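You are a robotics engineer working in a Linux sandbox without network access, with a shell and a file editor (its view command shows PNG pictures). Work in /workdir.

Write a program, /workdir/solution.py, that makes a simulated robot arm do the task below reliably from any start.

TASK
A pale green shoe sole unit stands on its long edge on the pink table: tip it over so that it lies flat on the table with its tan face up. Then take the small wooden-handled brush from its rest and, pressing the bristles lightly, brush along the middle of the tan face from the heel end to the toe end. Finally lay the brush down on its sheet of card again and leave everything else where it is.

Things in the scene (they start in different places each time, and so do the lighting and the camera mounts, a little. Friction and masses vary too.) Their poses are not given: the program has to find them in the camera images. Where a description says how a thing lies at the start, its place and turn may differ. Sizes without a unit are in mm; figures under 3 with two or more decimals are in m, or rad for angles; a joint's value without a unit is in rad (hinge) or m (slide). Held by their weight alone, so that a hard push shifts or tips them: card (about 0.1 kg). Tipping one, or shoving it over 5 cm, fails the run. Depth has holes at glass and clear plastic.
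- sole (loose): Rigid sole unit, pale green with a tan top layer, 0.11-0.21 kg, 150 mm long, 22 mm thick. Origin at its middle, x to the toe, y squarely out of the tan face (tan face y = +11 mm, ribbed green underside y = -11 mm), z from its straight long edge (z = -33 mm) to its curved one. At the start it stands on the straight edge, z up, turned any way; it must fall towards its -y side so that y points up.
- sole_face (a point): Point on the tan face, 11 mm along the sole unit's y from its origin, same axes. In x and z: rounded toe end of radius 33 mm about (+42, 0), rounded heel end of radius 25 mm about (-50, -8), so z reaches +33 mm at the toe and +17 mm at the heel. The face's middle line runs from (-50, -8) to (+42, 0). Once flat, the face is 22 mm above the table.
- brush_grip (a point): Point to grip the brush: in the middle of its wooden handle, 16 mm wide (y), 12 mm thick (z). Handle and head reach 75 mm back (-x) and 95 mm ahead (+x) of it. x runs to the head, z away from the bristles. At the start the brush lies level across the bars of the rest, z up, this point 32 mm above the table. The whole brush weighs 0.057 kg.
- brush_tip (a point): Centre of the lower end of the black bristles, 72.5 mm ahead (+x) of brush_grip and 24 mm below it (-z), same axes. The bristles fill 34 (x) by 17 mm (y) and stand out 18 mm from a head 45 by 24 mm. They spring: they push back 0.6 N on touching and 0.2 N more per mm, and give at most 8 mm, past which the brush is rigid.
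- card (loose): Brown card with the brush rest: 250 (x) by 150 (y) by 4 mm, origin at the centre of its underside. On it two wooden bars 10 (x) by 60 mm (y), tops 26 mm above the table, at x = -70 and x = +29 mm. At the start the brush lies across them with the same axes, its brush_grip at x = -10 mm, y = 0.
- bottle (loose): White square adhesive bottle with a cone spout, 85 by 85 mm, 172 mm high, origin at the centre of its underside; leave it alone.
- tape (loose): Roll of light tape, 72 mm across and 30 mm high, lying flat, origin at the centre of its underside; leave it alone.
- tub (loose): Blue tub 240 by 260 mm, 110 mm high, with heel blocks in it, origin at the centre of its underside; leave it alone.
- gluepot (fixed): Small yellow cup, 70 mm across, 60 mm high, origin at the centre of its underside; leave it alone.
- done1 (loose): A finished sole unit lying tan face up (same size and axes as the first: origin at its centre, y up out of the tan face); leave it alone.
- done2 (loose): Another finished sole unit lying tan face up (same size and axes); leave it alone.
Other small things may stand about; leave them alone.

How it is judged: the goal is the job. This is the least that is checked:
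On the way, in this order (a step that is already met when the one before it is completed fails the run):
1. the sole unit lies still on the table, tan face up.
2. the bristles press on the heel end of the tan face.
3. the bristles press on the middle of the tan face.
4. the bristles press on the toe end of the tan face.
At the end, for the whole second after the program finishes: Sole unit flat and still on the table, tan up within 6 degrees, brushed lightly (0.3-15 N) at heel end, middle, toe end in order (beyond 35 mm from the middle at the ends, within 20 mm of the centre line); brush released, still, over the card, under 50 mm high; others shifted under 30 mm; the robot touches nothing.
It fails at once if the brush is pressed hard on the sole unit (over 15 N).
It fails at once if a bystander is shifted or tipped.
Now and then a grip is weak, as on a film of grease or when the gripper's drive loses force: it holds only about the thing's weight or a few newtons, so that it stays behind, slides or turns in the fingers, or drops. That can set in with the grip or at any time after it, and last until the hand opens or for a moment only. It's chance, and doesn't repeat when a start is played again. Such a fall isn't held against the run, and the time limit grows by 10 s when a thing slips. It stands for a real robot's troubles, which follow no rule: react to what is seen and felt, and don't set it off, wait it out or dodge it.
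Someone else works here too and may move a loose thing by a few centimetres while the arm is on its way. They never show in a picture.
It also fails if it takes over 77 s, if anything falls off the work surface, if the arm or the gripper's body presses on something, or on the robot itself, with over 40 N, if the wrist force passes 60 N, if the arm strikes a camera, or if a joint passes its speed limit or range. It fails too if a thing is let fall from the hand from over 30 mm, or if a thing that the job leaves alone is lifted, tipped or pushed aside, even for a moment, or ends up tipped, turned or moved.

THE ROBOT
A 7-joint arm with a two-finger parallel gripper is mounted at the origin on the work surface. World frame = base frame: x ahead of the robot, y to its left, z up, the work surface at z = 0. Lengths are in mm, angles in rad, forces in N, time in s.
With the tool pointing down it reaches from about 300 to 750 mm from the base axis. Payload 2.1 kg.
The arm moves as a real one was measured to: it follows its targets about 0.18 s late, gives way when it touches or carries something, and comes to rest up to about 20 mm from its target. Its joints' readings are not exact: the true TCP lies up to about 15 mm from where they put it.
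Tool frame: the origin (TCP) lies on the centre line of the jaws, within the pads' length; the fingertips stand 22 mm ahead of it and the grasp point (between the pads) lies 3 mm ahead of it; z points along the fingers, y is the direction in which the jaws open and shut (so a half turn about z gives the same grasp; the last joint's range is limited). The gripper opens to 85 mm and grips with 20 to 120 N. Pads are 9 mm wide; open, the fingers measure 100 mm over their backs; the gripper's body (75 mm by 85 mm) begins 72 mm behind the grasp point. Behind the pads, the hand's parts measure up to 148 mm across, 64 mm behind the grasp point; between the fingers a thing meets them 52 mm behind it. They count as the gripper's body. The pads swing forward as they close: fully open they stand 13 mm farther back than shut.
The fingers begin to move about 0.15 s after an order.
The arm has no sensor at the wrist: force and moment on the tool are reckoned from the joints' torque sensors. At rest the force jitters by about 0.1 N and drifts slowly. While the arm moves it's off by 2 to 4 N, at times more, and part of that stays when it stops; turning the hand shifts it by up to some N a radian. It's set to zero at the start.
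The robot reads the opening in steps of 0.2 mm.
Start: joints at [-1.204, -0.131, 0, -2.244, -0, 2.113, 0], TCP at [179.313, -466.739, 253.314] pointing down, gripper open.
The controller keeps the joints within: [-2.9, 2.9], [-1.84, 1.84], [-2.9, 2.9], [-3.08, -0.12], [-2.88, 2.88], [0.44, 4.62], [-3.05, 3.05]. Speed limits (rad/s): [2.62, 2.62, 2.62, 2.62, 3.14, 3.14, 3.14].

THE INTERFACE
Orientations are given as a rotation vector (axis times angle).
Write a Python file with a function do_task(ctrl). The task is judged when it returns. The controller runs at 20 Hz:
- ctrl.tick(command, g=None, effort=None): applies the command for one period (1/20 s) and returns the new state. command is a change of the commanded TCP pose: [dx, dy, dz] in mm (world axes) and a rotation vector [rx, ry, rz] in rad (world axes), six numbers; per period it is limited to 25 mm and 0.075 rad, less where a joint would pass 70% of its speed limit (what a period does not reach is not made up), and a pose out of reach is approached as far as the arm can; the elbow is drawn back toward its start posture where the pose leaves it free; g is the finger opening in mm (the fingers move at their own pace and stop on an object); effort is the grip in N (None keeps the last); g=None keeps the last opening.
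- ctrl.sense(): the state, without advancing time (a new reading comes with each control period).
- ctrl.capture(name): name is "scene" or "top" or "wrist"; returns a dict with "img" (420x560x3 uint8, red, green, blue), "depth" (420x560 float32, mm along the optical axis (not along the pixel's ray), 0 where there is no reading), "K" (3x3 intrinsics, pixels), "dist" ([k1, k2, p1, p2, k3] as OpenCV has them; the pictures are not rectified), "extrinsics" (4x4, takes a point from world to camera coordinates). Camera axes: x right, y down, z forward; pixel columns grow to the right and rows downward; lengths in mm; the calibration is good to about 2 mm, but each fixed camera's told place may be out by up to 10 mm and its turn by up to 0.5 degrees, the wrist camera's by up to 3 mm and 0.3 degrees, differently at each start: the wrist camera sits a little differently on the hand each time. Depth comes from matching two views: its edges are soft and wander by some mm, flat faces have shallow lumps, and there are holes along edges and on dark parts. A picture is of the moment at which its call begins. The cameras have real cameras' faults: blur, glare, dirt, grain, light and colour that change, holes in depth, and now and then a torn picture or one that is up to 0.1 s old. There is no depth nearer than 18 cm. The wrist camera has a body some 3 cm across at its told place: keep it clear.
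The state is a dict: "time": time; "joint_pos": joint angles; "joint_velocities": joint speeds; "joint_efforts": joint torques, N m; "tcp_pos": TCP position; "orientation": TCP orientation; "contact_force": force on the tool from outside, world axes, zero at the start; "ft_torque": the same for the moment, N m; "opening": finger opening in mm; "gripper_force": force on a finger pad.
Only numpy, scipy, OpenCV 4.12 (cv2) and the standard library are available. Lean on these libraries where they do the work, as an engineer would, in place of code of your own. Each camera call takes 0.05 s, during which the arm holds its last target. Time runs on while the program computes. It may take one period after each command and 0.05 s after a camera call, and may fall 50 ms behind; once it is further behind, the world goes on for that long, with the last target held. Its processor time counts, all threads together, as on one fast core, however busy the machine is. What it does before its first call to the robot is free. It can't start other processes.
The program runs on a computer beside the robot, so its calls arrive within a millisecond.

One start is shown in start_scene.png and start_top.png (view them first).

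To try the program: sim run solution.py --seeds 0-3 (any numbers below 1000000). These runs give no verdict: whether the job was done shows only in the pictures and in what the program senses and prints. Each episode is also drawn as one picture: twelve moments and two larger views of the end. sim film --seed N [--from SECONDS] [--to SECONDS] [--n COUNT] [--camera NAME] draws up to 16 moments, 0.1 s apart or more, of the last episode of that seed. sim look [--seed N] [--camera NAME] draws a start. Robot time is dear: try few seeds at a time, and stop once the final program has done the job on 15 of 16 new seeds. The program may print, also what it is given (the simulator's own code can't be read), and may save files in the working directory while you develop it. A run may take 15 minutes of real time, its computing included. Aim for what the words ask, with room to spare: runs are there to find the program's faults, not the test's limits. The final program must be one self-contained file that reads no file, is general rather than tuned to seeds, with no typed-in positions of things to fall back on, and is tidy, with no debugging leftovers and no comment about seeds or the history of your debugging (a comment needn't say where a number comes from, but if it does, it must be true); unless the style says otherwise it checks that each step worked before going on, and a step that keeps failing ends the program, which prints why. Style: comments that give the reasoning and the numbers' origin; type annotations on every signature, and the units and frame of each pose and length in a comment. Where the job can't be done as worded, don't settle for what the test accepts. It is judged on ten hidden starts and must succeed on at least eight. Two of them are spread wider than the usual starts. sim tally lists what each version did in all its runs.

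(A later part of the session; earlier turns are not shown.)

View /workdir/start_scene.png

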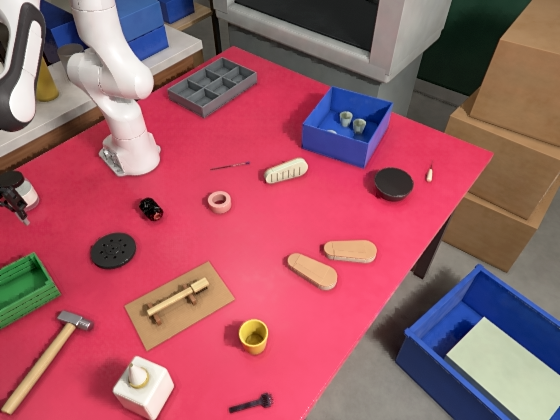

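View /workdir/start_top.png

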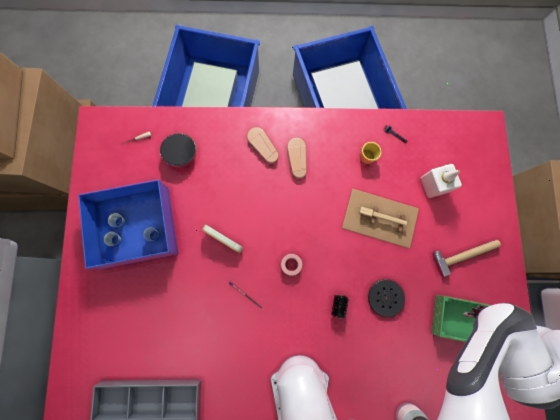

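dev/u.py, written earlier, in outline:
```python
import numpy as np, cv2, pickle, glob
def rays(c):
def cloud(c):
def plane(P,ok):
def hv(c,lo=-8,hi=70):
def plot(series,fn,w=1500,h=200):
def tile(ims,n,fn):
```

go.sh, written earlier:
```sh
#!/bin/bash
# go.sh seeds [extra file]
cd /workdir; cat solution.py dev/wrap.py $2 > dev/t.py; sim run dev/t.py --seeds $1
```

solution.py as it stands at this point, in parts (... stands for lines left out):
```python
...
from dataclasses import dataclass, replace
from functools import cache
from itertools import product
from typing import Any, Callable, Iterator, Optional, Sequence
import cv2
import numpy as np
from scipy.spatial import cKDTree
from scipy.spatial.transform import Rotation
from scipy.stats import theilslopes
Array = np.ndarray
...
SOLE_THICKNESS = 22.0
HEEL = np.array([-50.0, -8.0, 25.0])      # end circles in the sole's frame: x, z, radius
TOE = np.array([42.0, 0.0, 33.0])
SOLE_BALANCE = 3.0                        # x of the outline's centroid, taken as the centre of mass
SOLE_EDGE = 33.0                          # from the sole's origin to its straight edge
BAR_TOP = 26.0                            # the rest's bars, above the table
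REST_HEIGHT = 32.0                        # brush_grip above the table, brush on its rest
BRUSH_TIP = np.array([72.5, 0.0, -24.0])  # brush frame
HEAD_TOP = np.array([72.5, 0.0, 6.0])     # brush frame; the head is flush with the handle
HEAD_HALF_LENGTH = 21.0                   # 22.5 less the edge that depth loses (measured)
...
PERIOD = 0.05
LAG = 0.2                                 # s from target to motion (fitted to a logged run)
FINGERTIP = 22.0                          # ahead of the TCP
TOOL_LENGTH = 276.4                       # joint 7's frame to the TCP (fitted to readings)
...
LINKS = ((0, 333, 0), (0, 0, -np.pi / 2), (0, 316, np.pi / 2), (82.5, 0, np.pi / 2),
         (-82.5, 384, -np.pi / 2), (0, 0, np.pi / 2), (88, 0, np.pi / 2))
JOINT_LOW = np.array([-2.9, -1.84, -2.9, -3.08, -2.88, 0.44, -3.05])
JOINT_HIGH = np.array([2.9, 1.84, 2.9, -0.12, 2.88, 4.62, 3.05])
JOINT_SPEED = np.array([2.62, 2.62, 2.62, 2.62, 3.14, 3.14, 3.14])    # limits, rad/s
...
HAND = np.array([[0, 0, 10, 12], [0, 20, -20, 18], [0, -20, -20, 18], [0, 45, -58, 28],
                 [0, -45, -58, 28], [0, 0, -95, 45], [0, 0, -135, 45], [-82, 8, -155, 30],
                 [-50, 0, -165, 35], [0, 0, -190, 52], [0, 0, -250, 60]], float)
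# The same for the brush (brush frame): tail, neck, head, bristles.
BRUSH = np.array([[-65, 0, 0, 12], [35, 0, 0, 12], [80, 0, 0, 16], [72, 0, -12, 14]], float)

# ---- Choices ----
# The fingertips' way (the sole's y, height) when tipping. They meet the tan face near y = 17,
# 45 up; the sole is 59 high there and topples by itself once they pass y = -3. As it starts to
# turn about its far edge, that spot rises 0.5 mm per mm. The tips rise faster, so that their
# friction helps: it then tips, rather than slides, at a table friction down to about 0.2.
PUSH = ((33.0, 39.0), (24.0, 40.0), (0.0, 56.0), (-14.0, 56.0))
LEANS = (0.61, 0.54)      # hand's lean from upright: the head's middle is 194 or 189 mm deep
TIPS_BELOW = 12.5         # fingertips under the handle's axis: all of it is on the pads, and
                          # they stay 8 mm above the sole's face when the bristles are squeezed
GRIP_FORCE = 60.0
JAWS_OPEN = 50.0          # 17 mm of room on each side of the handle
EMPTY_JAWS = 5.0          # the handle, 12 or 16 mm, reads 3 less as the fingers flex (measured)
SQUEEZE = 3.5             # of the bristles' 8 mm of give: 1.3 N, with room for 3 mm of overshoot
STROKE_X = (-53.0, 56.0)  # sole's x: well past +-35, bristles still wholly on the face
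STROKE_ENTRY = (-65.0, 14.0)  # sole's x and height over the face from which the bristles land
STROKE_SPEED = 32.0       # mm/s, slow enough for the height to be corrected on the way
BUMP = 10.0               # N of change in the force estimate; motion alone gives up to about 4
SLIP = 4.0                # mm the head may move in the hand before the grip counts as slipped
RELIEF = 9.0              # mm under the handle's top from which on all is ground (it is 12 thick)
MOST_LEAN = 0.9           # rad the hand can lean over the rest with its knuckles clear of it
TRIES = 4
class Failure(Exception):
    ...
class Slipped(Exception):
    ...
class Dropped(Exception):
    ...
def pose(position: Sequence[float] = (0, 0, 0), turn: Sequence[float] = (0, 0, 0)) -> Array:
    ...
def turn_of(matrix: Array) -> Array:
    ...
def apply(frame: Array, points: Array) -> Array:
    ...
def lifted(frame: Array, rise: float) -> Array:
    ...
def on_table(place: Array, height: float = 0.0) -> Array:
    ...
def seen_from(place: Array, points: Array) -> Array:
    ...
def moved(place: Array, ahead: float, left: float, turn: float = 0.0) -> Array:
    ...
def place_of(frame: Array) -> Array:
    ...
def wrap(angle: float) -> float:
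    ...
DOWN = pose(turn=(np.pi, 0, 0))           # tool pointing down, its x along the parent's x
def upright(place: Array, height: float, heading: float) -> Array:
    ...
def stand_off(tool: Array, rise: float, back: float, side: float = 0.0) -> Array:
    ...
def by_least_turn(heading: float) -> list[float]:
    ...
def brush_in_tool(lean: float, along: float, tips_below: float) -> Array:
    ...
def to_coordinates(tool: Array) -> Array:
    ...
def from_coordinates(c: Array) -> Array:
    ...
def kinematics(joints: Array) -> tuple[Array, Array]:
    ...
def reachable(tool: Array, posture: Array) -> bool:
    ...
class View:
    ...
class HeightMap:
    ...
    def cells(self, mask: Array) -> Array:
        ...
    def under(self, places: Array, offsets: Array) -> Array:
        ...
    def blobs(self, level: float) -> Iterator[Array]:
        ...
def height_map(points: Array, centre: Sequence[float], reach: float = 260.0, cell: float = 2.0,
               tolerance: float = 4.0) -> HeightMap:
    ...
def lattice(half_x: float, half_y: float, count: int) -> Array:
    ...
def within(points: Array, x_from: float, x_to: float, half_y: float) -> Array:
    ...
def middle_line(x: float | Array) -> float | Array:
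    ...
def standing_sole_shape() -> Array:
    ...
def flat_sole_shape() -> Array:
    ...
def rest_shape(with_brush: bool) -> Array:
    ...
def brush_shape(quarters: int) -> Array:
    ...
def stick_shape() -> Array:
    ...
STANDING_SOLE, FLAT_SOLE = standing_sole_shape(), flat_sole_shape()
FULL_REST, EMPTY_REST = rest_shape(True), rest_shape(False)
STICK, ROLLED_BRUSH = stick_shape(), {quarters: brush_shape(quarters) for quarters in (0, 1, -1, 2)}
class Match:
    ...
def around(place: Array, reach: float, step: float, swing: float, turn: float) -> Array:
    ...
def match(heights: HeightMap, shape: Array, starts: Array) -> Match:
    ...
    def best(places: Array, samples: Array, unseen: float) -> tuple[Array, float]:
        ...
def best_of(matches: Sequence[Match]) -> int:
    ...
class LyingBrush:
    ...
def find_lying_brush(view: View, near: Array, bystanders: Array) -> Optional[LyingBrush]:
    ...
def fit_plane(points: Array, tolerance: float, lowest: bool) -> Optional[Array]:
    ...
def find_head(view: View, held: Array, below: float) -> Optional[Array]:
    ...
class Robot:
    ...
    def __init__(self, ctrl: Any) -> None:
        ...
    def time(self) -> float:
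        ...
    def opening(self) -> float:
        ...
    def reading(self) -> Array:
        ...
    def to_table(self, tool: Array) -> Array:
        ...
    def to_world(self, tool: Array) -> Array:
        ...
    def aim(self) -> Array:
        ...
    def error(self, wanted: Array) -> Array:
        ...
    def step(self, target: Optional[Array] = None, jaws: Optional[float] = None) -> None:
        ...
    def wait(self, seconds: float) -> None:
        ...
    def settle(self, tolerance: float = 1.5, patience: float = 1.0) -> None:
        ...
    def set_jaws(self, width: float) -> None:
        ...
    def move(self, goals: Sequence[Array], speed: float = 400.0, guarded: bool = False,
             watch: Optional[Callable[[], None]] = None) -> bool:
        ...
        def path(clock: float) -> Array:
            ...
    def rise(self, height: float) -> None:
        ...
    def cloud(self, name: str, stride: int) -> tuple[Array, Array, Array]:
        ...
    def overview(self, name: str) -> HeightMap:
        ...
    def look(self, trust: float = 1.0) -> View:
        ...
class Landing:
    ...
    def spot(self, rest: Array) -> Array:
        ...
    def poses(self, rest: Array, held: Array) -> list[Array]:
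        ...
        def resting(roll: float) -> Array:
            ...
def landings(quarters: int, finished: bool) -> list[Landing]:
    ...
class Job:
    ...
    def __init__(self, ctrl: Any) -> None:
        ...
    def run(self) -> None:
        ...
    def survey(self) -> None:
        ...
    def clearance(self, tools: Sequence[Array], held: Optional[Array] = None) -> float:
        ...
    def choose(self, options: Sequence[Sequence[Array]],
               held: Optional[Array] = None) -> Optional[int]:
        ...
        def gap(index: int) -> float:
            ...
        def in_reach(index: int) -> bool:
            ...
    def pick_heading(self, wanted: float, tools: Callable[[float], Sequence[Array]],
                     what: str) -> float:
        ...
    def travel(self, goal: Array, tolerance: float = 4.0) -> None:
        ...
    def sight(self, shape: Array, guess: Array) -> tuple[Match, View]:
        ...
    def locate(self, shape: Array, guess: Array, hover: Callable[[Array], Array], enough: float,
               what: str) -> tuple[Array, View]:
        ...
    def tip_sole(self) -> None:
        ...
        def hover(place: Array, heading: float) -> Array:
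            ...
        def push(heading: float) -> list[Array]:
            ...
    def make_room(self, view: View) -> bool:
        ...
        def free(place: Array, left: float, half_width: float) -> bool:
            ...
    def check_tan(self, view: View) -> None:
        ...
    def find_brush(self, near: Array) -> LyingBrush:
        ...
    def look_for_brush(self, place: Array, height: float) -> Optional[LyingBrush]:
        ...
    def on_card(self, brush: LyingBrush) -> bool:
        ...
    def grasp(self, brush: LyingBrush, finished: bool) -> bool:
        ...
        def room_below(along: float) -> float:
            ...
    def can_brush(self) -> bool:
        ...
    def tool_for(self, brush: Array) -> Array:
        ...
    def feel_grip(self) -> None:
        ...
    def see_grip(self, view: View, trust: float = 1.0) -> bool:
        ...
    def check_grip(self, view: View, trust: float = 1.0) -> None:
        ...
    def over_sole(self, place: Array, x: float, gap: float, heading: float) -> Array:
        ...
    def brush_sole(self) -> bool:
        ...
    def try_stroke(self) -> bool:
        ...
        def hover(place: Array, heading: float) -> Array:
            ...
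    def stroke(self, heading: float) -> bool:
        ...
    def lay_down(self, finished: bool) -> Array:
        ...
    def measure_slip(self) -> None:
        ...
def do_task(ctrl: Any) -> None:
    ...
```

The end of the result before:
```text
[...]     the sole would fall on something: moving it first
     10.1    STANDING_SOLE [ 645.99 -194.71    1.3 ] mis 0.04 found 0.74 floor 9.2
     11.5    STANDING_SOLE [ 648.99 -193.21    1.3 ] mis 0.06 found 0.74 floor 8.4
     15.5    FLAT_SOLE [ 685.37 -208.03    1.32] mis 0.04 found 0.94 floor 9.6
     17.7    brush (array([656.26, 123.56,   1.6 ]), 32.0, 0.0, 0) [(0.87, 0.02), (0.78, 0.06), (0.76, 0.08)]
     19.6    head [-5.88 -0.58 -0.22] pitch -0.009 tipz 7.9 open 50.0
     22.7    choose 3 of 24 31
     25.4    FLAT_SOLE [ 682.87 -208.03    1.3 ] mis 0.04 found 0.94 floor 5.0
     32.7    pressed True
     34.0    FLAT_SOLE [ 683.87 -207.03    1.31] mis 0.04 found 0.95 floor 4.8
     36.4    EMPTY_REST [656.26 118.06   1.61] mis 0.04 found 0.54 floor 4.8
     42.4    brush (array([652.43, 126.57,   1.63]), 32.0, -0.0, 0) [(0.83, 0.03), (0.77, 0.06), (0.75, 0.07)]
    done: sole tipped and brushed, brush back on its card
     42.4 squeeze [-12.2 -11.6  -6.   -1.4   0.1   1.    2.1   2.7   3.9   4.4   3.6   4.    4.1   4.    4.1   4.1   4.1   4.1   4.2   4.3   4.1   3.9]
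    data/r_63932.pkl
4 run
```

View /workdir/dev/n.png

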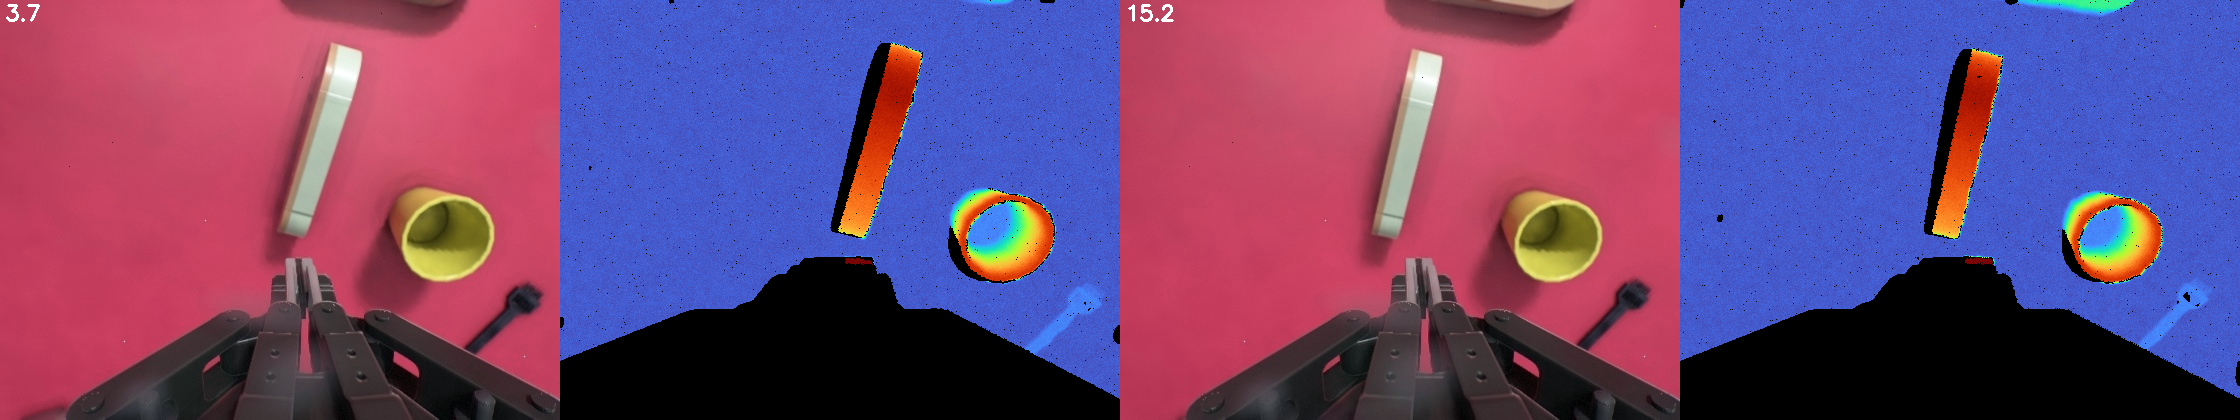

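```bash
cd /workdir; rm -f data/r_*; python3 - <<'E'
s=open('solution.py').read()
a="# friction helps: it then tips, rather than slides, at a table friction down to about 0.2.\n"
assert a in s
s=s.replace(a,"# friction helps: by statics it then tips, not slides, down to a table friction of about 0.2.\n")
open('solution.py','w').write(s)
E
awk 'length>100{print FNR" "length}' solution.py; sim run solution.py --seeds 200-215 | grep -v "printed:"
```

```text
seed 200: ran (36.38 s, 0.97 s of it while the program computed)
  peaks (forces smoothed over 0.04 s; joint_speed as a share of its limit): {'wrist_N': 2.65, 'joint_speed': 0.36}
    done: sole tipped and brushed, brush back on its card
seed 201: ran (37.62 s, 0.92 s of it while the program computed)
  peaks (forces smoothed over 0.04 s; joint_speed as a share of its limit): {'wrist_N': 1.92, 'joint_speed': 0.35}
    done: sole tipped and brushed, brush back on its card
seed 202: ran (38.58 s, 0.93 s of it while the program computed)
  peaks (forces smoothed over 0.04 s; joint_speed as a share of its limit): {'wrist_N': 2.26, 'joint_speed': 0.43}
    done: sole tipped and brushed, brush back on its card
seed 203: ran (38.08 s, 0.97 s of it while the program computed)
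  peaks (forces smoothed over 0.04 s; joint_speed as a share of its limit): {'wrist_N': 3.7, 'joint_speed': 0.35}; upsets: ['sole was moved 23 mm at 3.7 s']
    done: sole tipped and brushed, brush back on its card
seed 204: ran (37.89 s, 0.89 s of it while the program computed)
  peaks (forces smoothed over 0.04 s; joint_speed as a share of its limit): {'wrist_N': 4.29, 'joint_speed': 0.37}
    done: sole tipped and brushed, brush back on its card
seed 205: ran (53.33 s, 1.07 s of it while the program computed)
  peaks (forces smoothed over 0.04 s; joint_speed as a share of its limit): {'wrist_N': 2.11, 'joint_speed': 0.39}; upsets: ['sole was moved 21 mm at 2.9 s']
    the brush has moved in the fingers: putting it back for a new grip
    done: sole tipped and brushed, brush back on its card
seed 206: ran (39.49 s, 0.89 s of it while the program computed)
  peaks (forces smoothed over 0.04 s; joint_speed as a share of its limit): {'wrist_N': 3.11, 'joint_speed': 0.39}; upsets: ['sole was moved 22 mm at 3.2 s']
    done: sole tipped and brushed, brush back on its card
seed 207: ran (38.49 s, 0.99 s of it while the program computed)
  peaks (forces smoothed over 0.04 s; joint_speed as a share of its limit): {'wrist_N': 1.88, 'joint_speed': 0.35}; upsets: ['sole was moved 16 mm at 2.9 s']
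    done: sole tipped and brushed, brush back on its card
seed 208: ran (46.84 s, 1.04 s of it while the program computed)
  peaks (forces smoothed over 0.04 s; joint_speed as a share of its limit): {'wrist_N': 3.88, 'joint_speed': 0.46}
    the sole would fall on something: moving it first
    done: sole tipped and brushed, brush back on its card
seed 209: ran (46.3 s, 1.05 s of it while the program computed)
  peaks (forces smoothed over 0.04 s; joint_speed as a share of its limit): {'wrist_N': 5.01, 'joint_speed': 0.31}
    the brush has moved as it was lifted: letting go for a new grip
    done: sole tipped and brushed, brush back on its card
seed 210: ran (38.94 s, 0.94 s of it while the program computed)
  peaks (forces smoothed over 0.04 s; joint_speed as a share of its limit): {'wrist_N': 2.66, 'joint_speed': 0.37}; upsets: ['sole was moved 23 mm at 2.1 s']
    done: sole tipped and brushed, brush back on its card
seed 211: ran (48.1 s, 1.25 s of it while the program computed)
  peaks (forces smoothed over 0.04 s; joint_speed as a share of its limit): {'wrist_N': 3.73, 'joint_speed': 0.38}; upsets: ['sole was moved 22 mm at 3.7 s']
    the brush has left the fingers: looking for it
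    done: sole tipped and brushed, brush back on its card
seed 212: ran (46.86 s, 1.16 s of it while the program computed)
  peaks (forces smoothed over 0.04 s; joint_speed as a share of its limit): {'wrist_N': 8.54, 'joint_speed': 0.35}
    the brush has moved as it was lifted: letting go for a new grip
    done: sole tipped and brushed, brush back on its card
seed 213: ran (43.44 s, 0.99 s of it while the program computed)
  peaks (forces smoothed over 0.04 s; joint_speed as a share of its limit): {'wrist_N': 5.26, 'joint_speed': 0.66}
    done: sole tipped and brushed, brush back on its card
seed 214: ran (37.33 s, 0.88 s of it while the program computed)
  peaks (forces smoothed over 0.04 s; joint_speed as a share of its limit): {'wrist_N': 2.22, 'joint_speed': 0.4}; upsets: ['sole was moved 24 mm at 2.8 s']
    done: sole tipped and brushed, brush back on its card
seed 215: ran (47.2 s, 1.1 s of it while the program computed)
  peaks (forces smoothed over 0.04 s; joint_speed as a share of its limit): {'wrist_N': 2.45, 'joint_speed': 0.36}; upsets: ['sole was moved 25 mm at 2.9 s']
    the brush has left the fingers: looking for it
    done: sole tipped and brushed, brush back on its card
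seed 200 drawn, picture: /workdir/pics/film_77_200.png
seed 201 drawn, picture: /workdir/pics/film_77_201.png
seed 202 drawn, picture: /workdir/pics/film_77_202.png
seed 203 drawn, picture: /workdir/pics/film_77_203.png
seed 204 drawn, picture: /workdir/pics/film_77_204.png
seed 205 drawn, picture: /workdir/pics/film_77_205.png
seed 206 drawn, picture: /workdir/pics/film_77_206.png
seed 207 drawn, picture: /workdir/pics/film_77_207.png
seed 208 drawn, picture: /workdir/pics/film_77_208.png
seed 209 drawn, picture: /workdir/pics/film_77_209.png
seed 210 drawn, picture: /workdir/pics/film_77_210.png
seed 211 drawn, picture: /workdir/pics/film_77_211.png
seed 212 drawn, picture: /workdir/pics/film_77_212.png
seed 213 drawn, picture: /workdir/pics/film_77_213.png
seed 214 drawn, picture: /workdir/pics/film_77_214.png
seed 215 drawn, picture: /workdir/pics/film_77_215.png
16 run
```

```bash
cd /workdir; python3 - <<'E'
import sys;sys.path[:0]=['dev']
from u import *
ims=[]
for s in range(200,216):
    f=cv2.imread(f'pics/film_77_{s}.png')
    r=np.hstack([f[:225,:300],f[450:675,900:1200]]);r=cv2.resize(r,None,fx=1.2,fy=1.2,interpolation=cv2.INTER_CUBIC);cv2.putText(r,str(s),(300,260),0,.8,(255,255,255),2);ims.append(r)
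tile(ims,3,'dev/n.png')
tile([cv2.resize(cv2.imread(f'pics/film_77_{s}.png')[675:,:600],(400,300)) for s in range(200,216)],4,'dev/m.png')
E
sim film --seed 211 --from 14 --to 30 --n 16; sim film --seed 215 --from 14 --to 30 --n 16; sim tally | tail -8; python3 -m pyflakes solution.py 2>&1 | head; python3 - <<'E'
import ast
t=ast.parse(open('/workdir/solution.py').read())
for n in ast.walk(t):
    if isinstance(n,ast.FunctionDef) and (n.returns is None or any(a.annotation is None and a.arg!='self' for a in n.args.args)): print('unannotated',n.name)
names={n.id for n in ast.walk(t) if isinstance(n,ast.Name) and isinstance(n.ctx,ast.Load)}|{n.attr for n in ast.walk(t) if isinstance(n,ast.Attribute)}
print('unused',[n.name for n in ast.walk(t) if isinstance(n,(ast.FunctionDef,ast.ClassDef)) and n.name not in names],[x.id for n in t.body if isinstance(n,ast.Assign) for x in ast.walk(n.targets[0]) if isinstance(x,ast.Name) and x.id not in names])
E
```

View /workdir/dev/n.png

View /workdir/dev/m.png

```text
picture: /workdir/pics/part_3_211.png
picture: /workdir/pics/part_4_215.png
version 13, dev/t.py: 1 runs, on seeds 6; peak wrist force 4 N, highest fall 29 mm, largest shift of a thing to be left alone 4 mm
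version 14, dev/t.py: 8 runs, on seeds 20-27; peak wrist force 4 N, highest fall 9 mm, largest shift of a thing to be left alone 0 mm
version 15, dev/t.py: 2 runs, on seeds 21,24; peak wrist force 4 N, highest fall 7 mm, largest shift of a thing to be left alone 0 mm
version 16, dev/t.py: 2 runs, on seeds 21,25; peak wrist force 4 N, highest fall 8 mm, largest shift of a thing to be left alone 0 mm
version 17, solution.py: 16 runs, on seeds 100-115; peak wrist force 6 N, highest fall 10 mm, largest shift of a thing to be left alone 0 mm
version 18, dev/t.py: 4 runs, on seeds 103-104,111,114; peak wrist force 6 N, highest fall 8 mm, largest shift of a thing to be left alone 0 mm
version 19, dev/t.py: 4 runs, on seeds 103-104,111,114; peak wrist force 5 N, highest fall 11 mm, largest shift of a thing to be left alone 0 mm
version 20, solution.py as it stands: 16 runs, on seeds 200-215; peak wrist force 8 N, highest fall 10 mm, largest shift of a thing to be left alone 0 mm
unused ['do_task', '__init__', '__init__'] []
```

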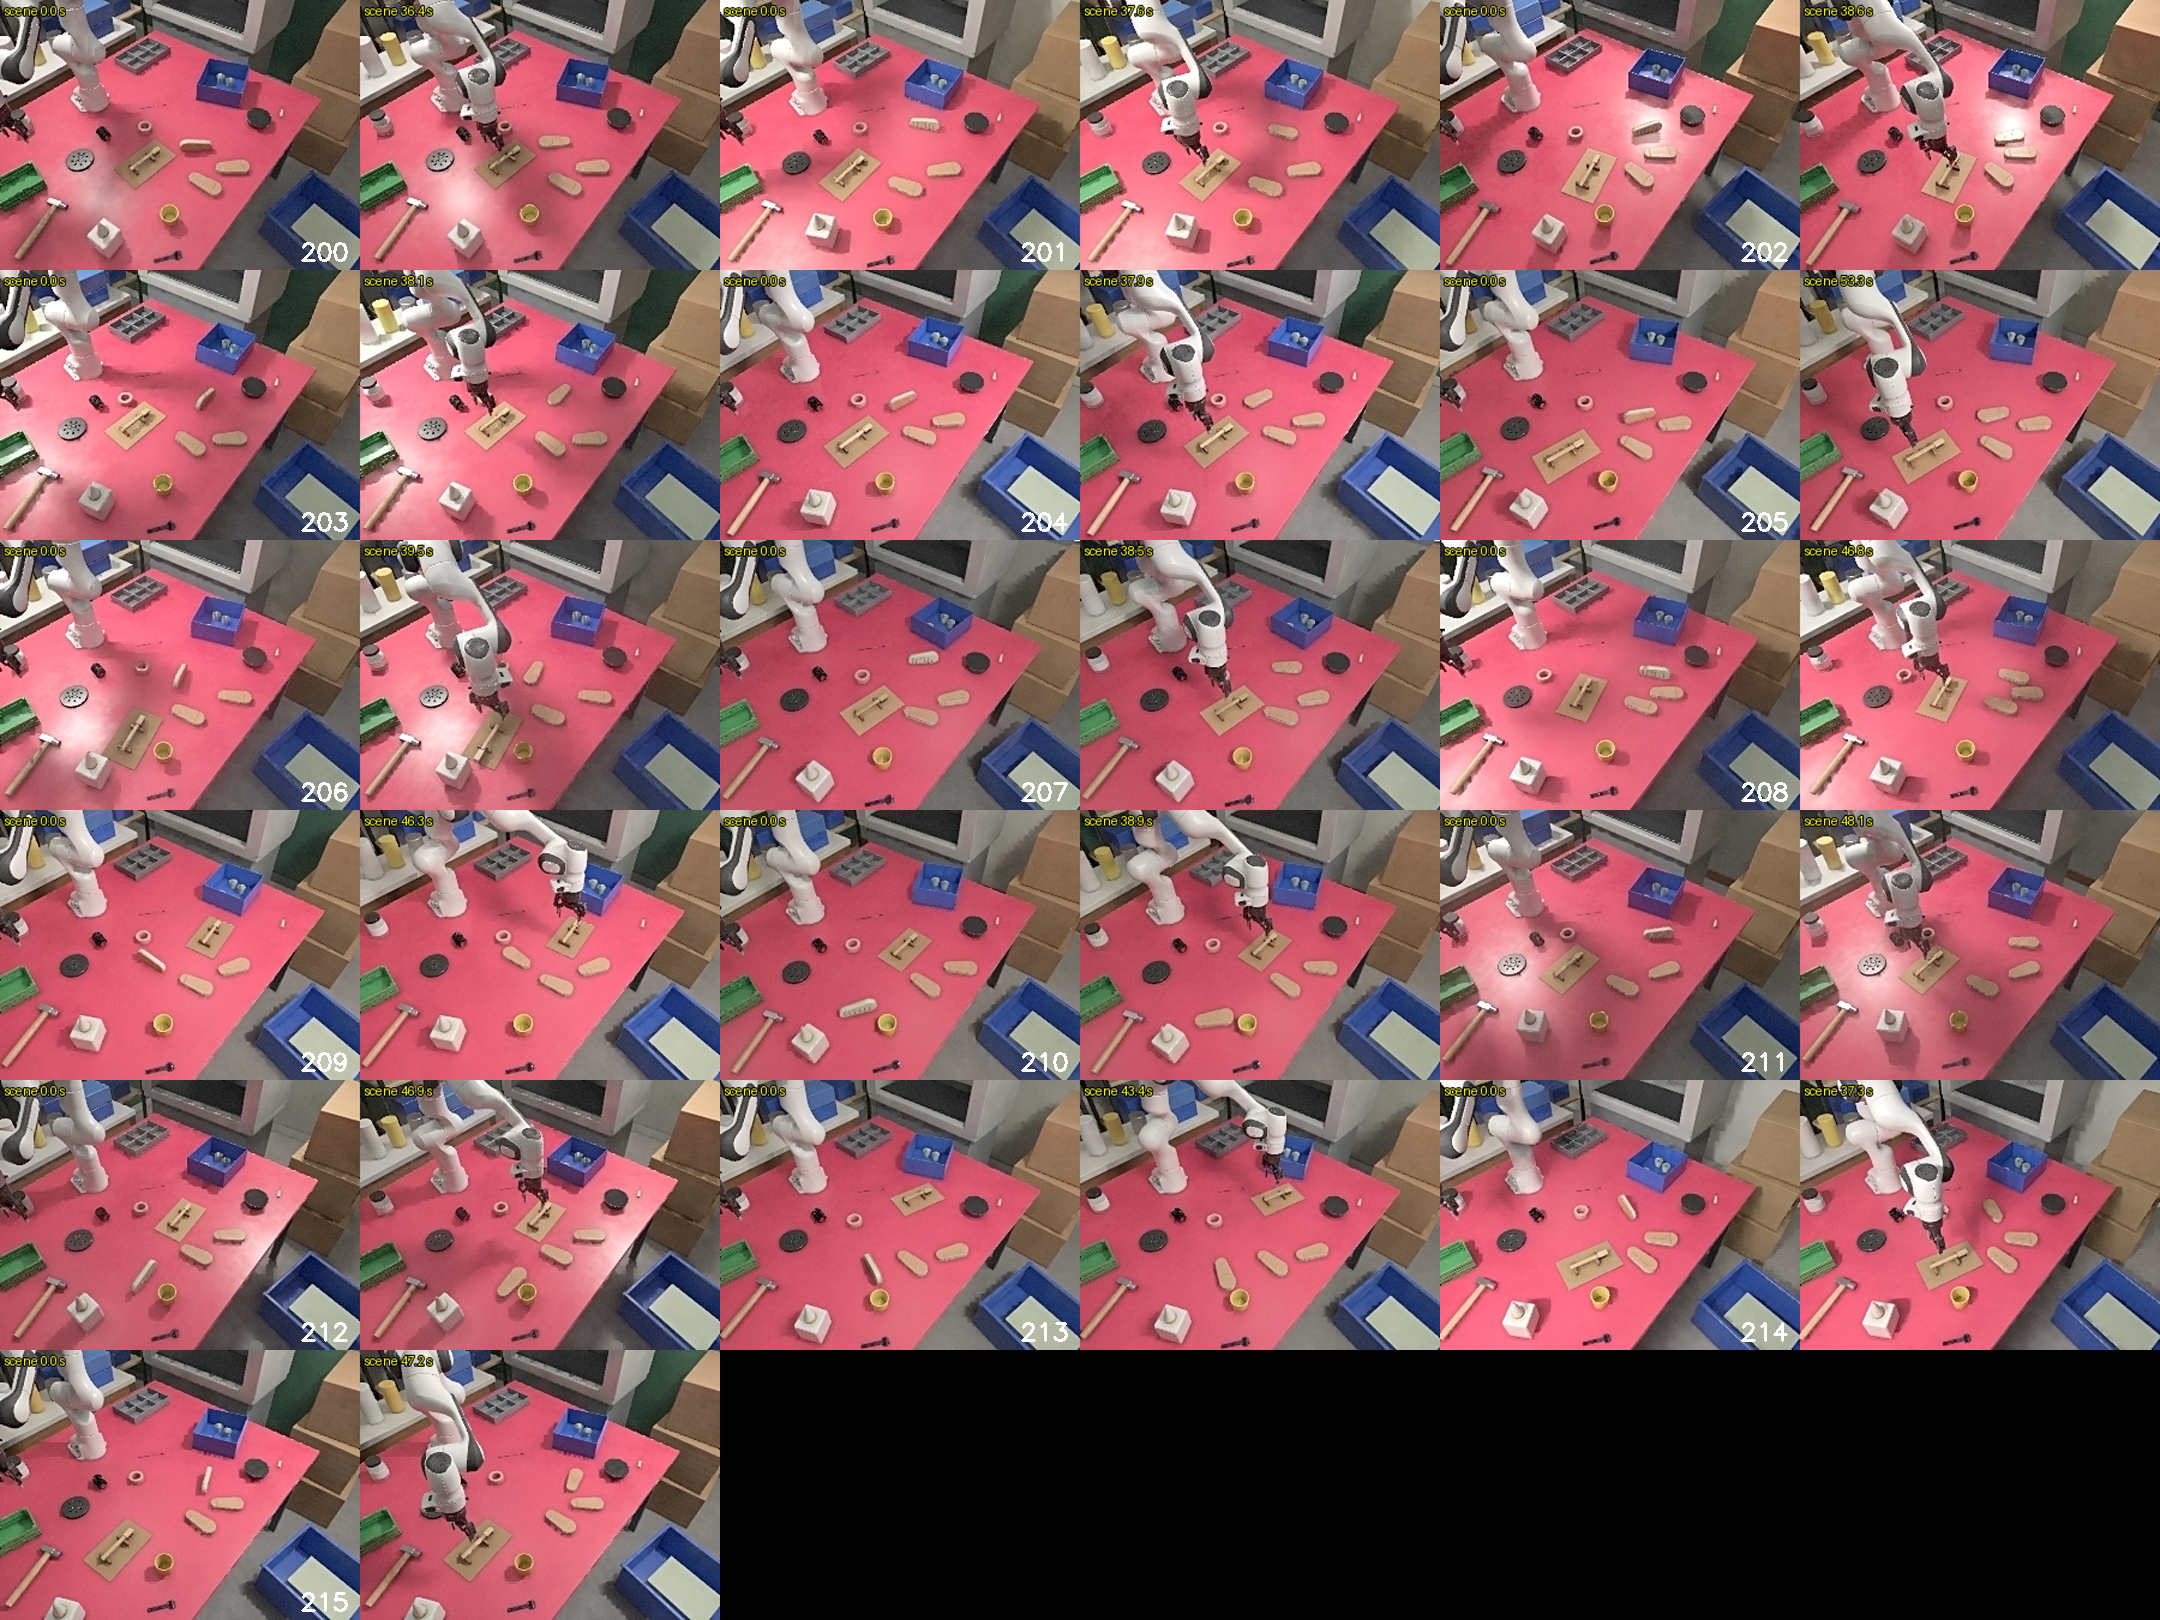

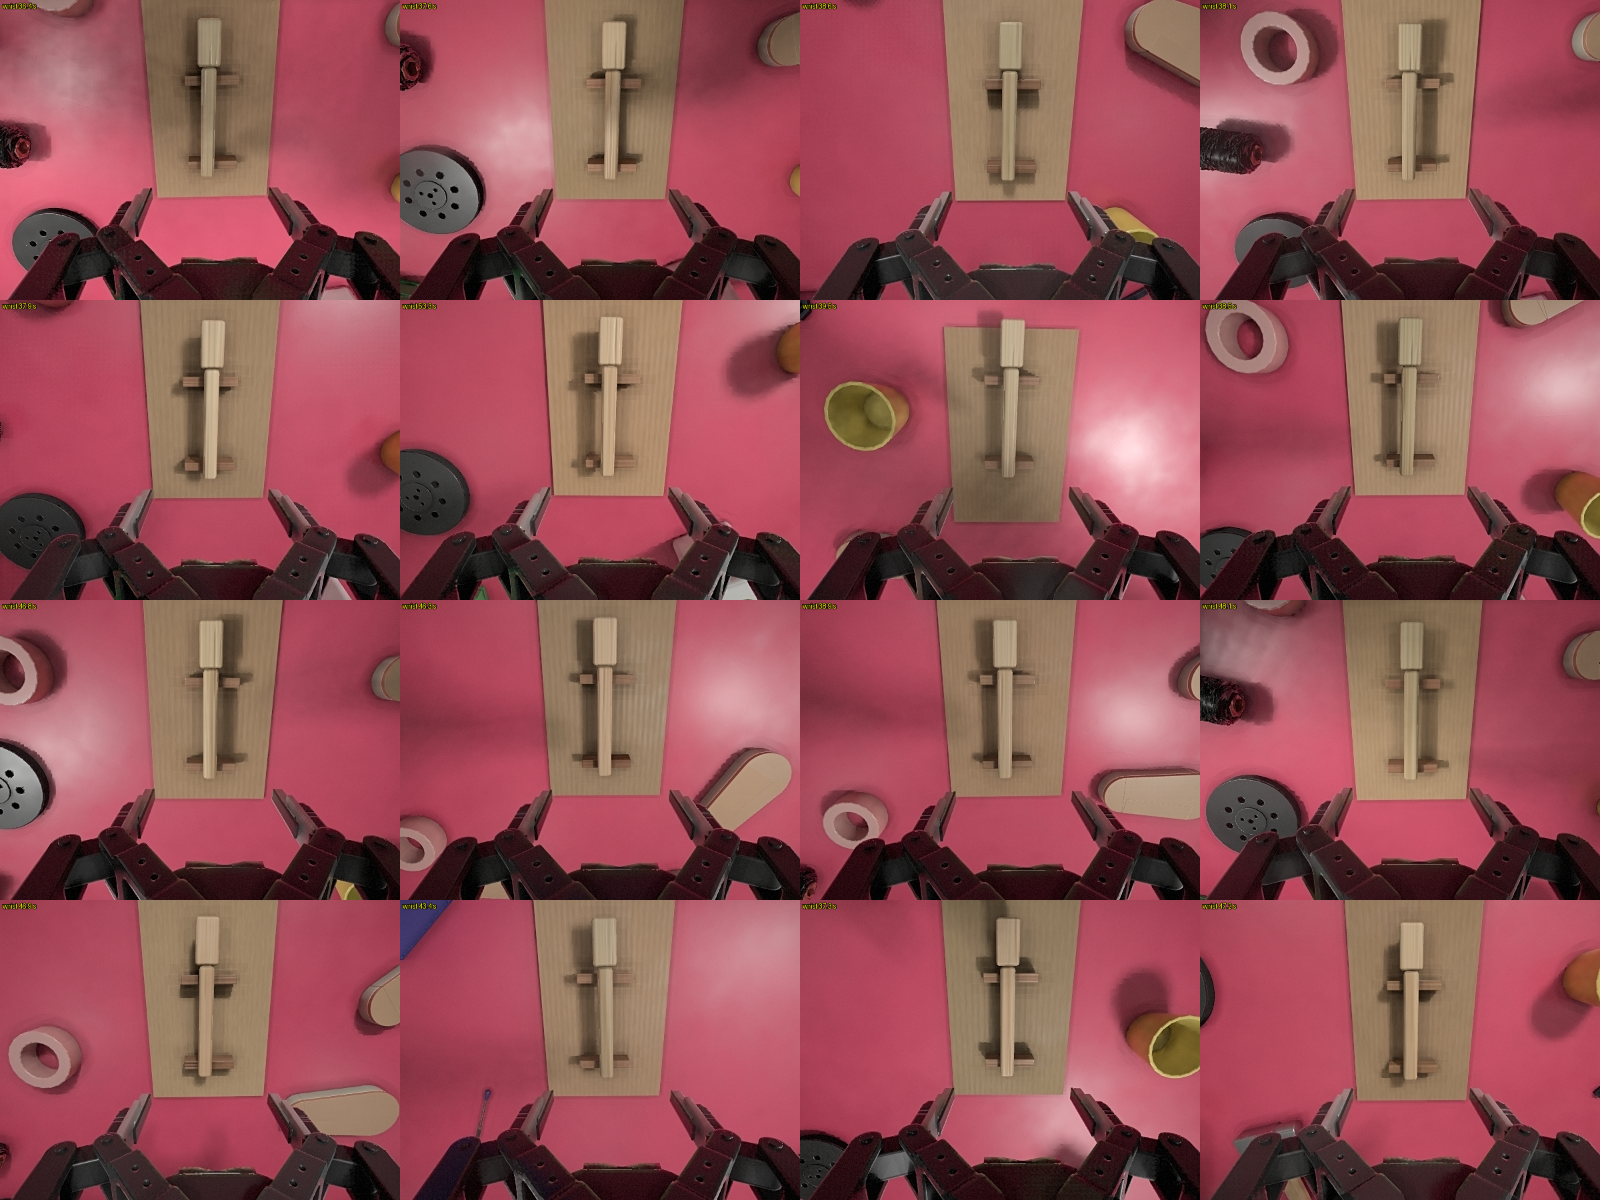

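```bash
cd /workdir; dev/go.sh 206 | grep -E "seed|peaks|choose|grasp|lay_down|brush_sole|done|stopped|data"; sim film --seed 206 --from 12 --to 19 --n 8 --camera scene; sim tally
```

View /workdir/pics/part_3_211.png

```text
seed 206: ran (39.53 s, 1.23 s of it while the program computed)
  peaks (forces smoothed over 0.04 s; joint_speed as a share of its limit): {'wrist_N': 3.5, 'joint_speed': 0.39}; upsets: ['sole was moved 22 mm at 3.2 s']
     11.4 grasp
     11.4    choose 1 of 2 43
     16.5 brush_sole
     27.7 lay_down
     28.0    choose None of 1 False
     28.0    choose 1 of 2 63
    done: sole tipped and brushed, brush back on its card
    data/r_93370.pkl
seed 206 drawn, picture: /workdir/pics/film_78_206.png
picture: /workdir/pics/part_5_206.png
versions 1-9: 21 runs
version 10, dev/t.py: 1 runs, on seeds 6; peak wrist force 6 N, highest fall 16 mm, largest shift of a thing to be left alone 0 mm
version 11, dev/t.py: 1 runs, on seeds 6; peak wrist force 4 N, highest fall 22 mm, largest shift of a thing to be left alone 1 mm
version 12, dev/t.py: 1 runs, on seeds 6; peak wrist force 1 N, highest fall 0 mm, largest shift of a thing to be left alone 0 mm
version 13, dev/t.py: 1 runs, on seeds 6; peak wrist force 4 N, highest fall 29 mm, largest shift of a thing to be left alone 4 mm
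version 14, dev/t.py: 8 runs, on seeds 20-27; peak wrist force 4 N, highest fall 9 mm, largest shift of a thing to be left alone 0 mm
version 15, dev/t.py: 2 runs, on seeds 21,24; peak wrist force 4 N, highest fall 7 mm, largest shift of a thing to be left alone 0 mm
version 16, dev/t.py: 2 runs, on seeds 21,25; peak wrist force 4 N, highest fall 8 mm, largest shift of a thing to be left alone 0 mm
version 17, solution.py: 16 runs, on seeds 100-115; peak wrist force 6 N, highest fall 10 mm, largest shift of a thing to be left alone 0 mm
version 18, dev/t.py: 4 runs, on seeds 103-104,111,114; peak wrist force 6 N, highest fall 8 mm, largest shift of a thing to be left alone 0 mm
version 19, dev/t.py: 4 runs, on seeds 103-104,111,114; peak wrist force 5 N, highest fall 11 mm, largest shift of a thing to be left alone 0 mm
version 20, solution.py as it stands: 16 runs, on seeds 200-215; peak wrist force 8 N, highest fall 10 mm, largest shift of a thing to be left alone 0 mm
version 21, dev/t.py: 1 runs, on seeds 206; peak wrist force 4 N, highest fall 9 mm, largest shift of a thing to be left alone 0 mm
```

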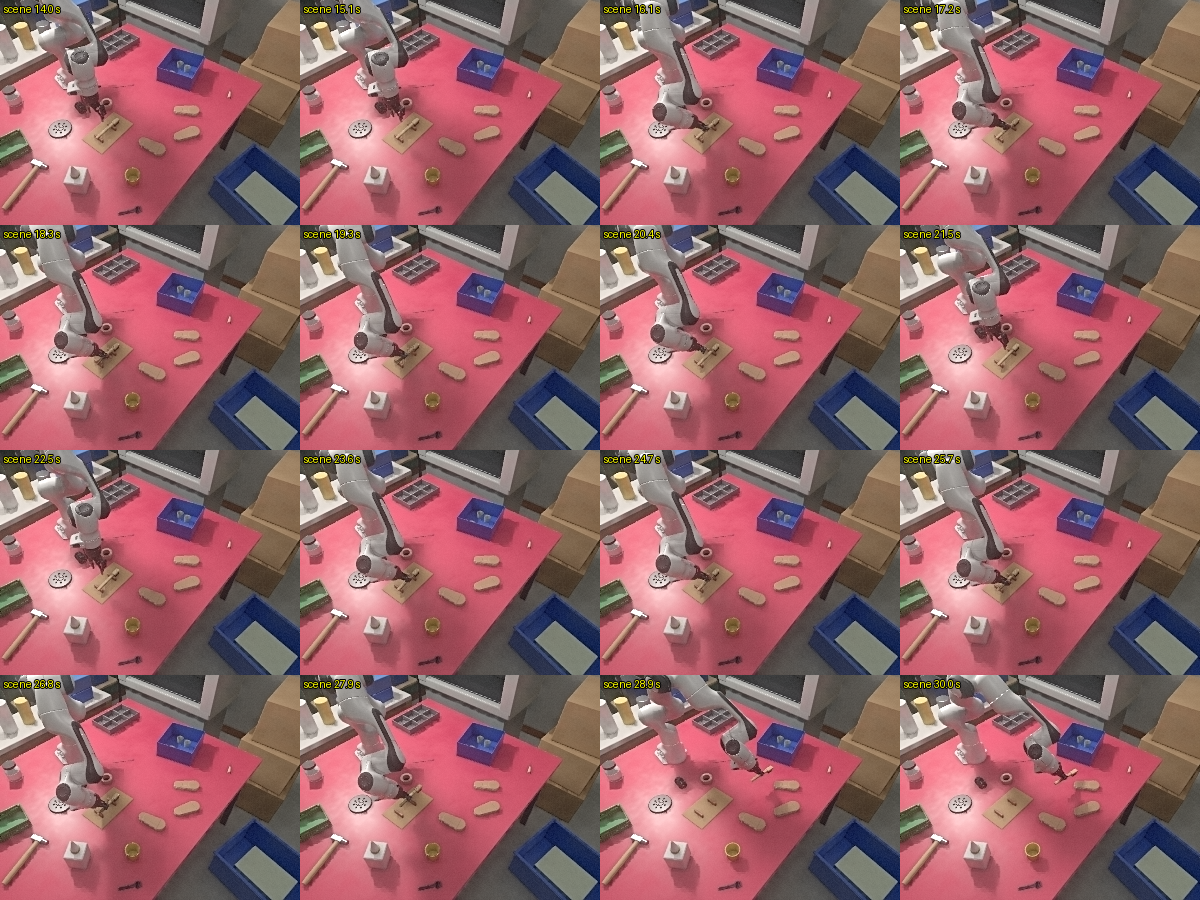

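```bash
cd /workdir; rm -rf data __pycache__; grep -nEi "seed|open\(|pickle|debug" solution.py; sim tally | grep "as it stands"
```

```text
version 20, solution.py as it stands: 16 runs, on seeds 200-215; peak wrist force 8 N, highest fall 10 mm, largest shift of a thing to be left alone 0 mm
```

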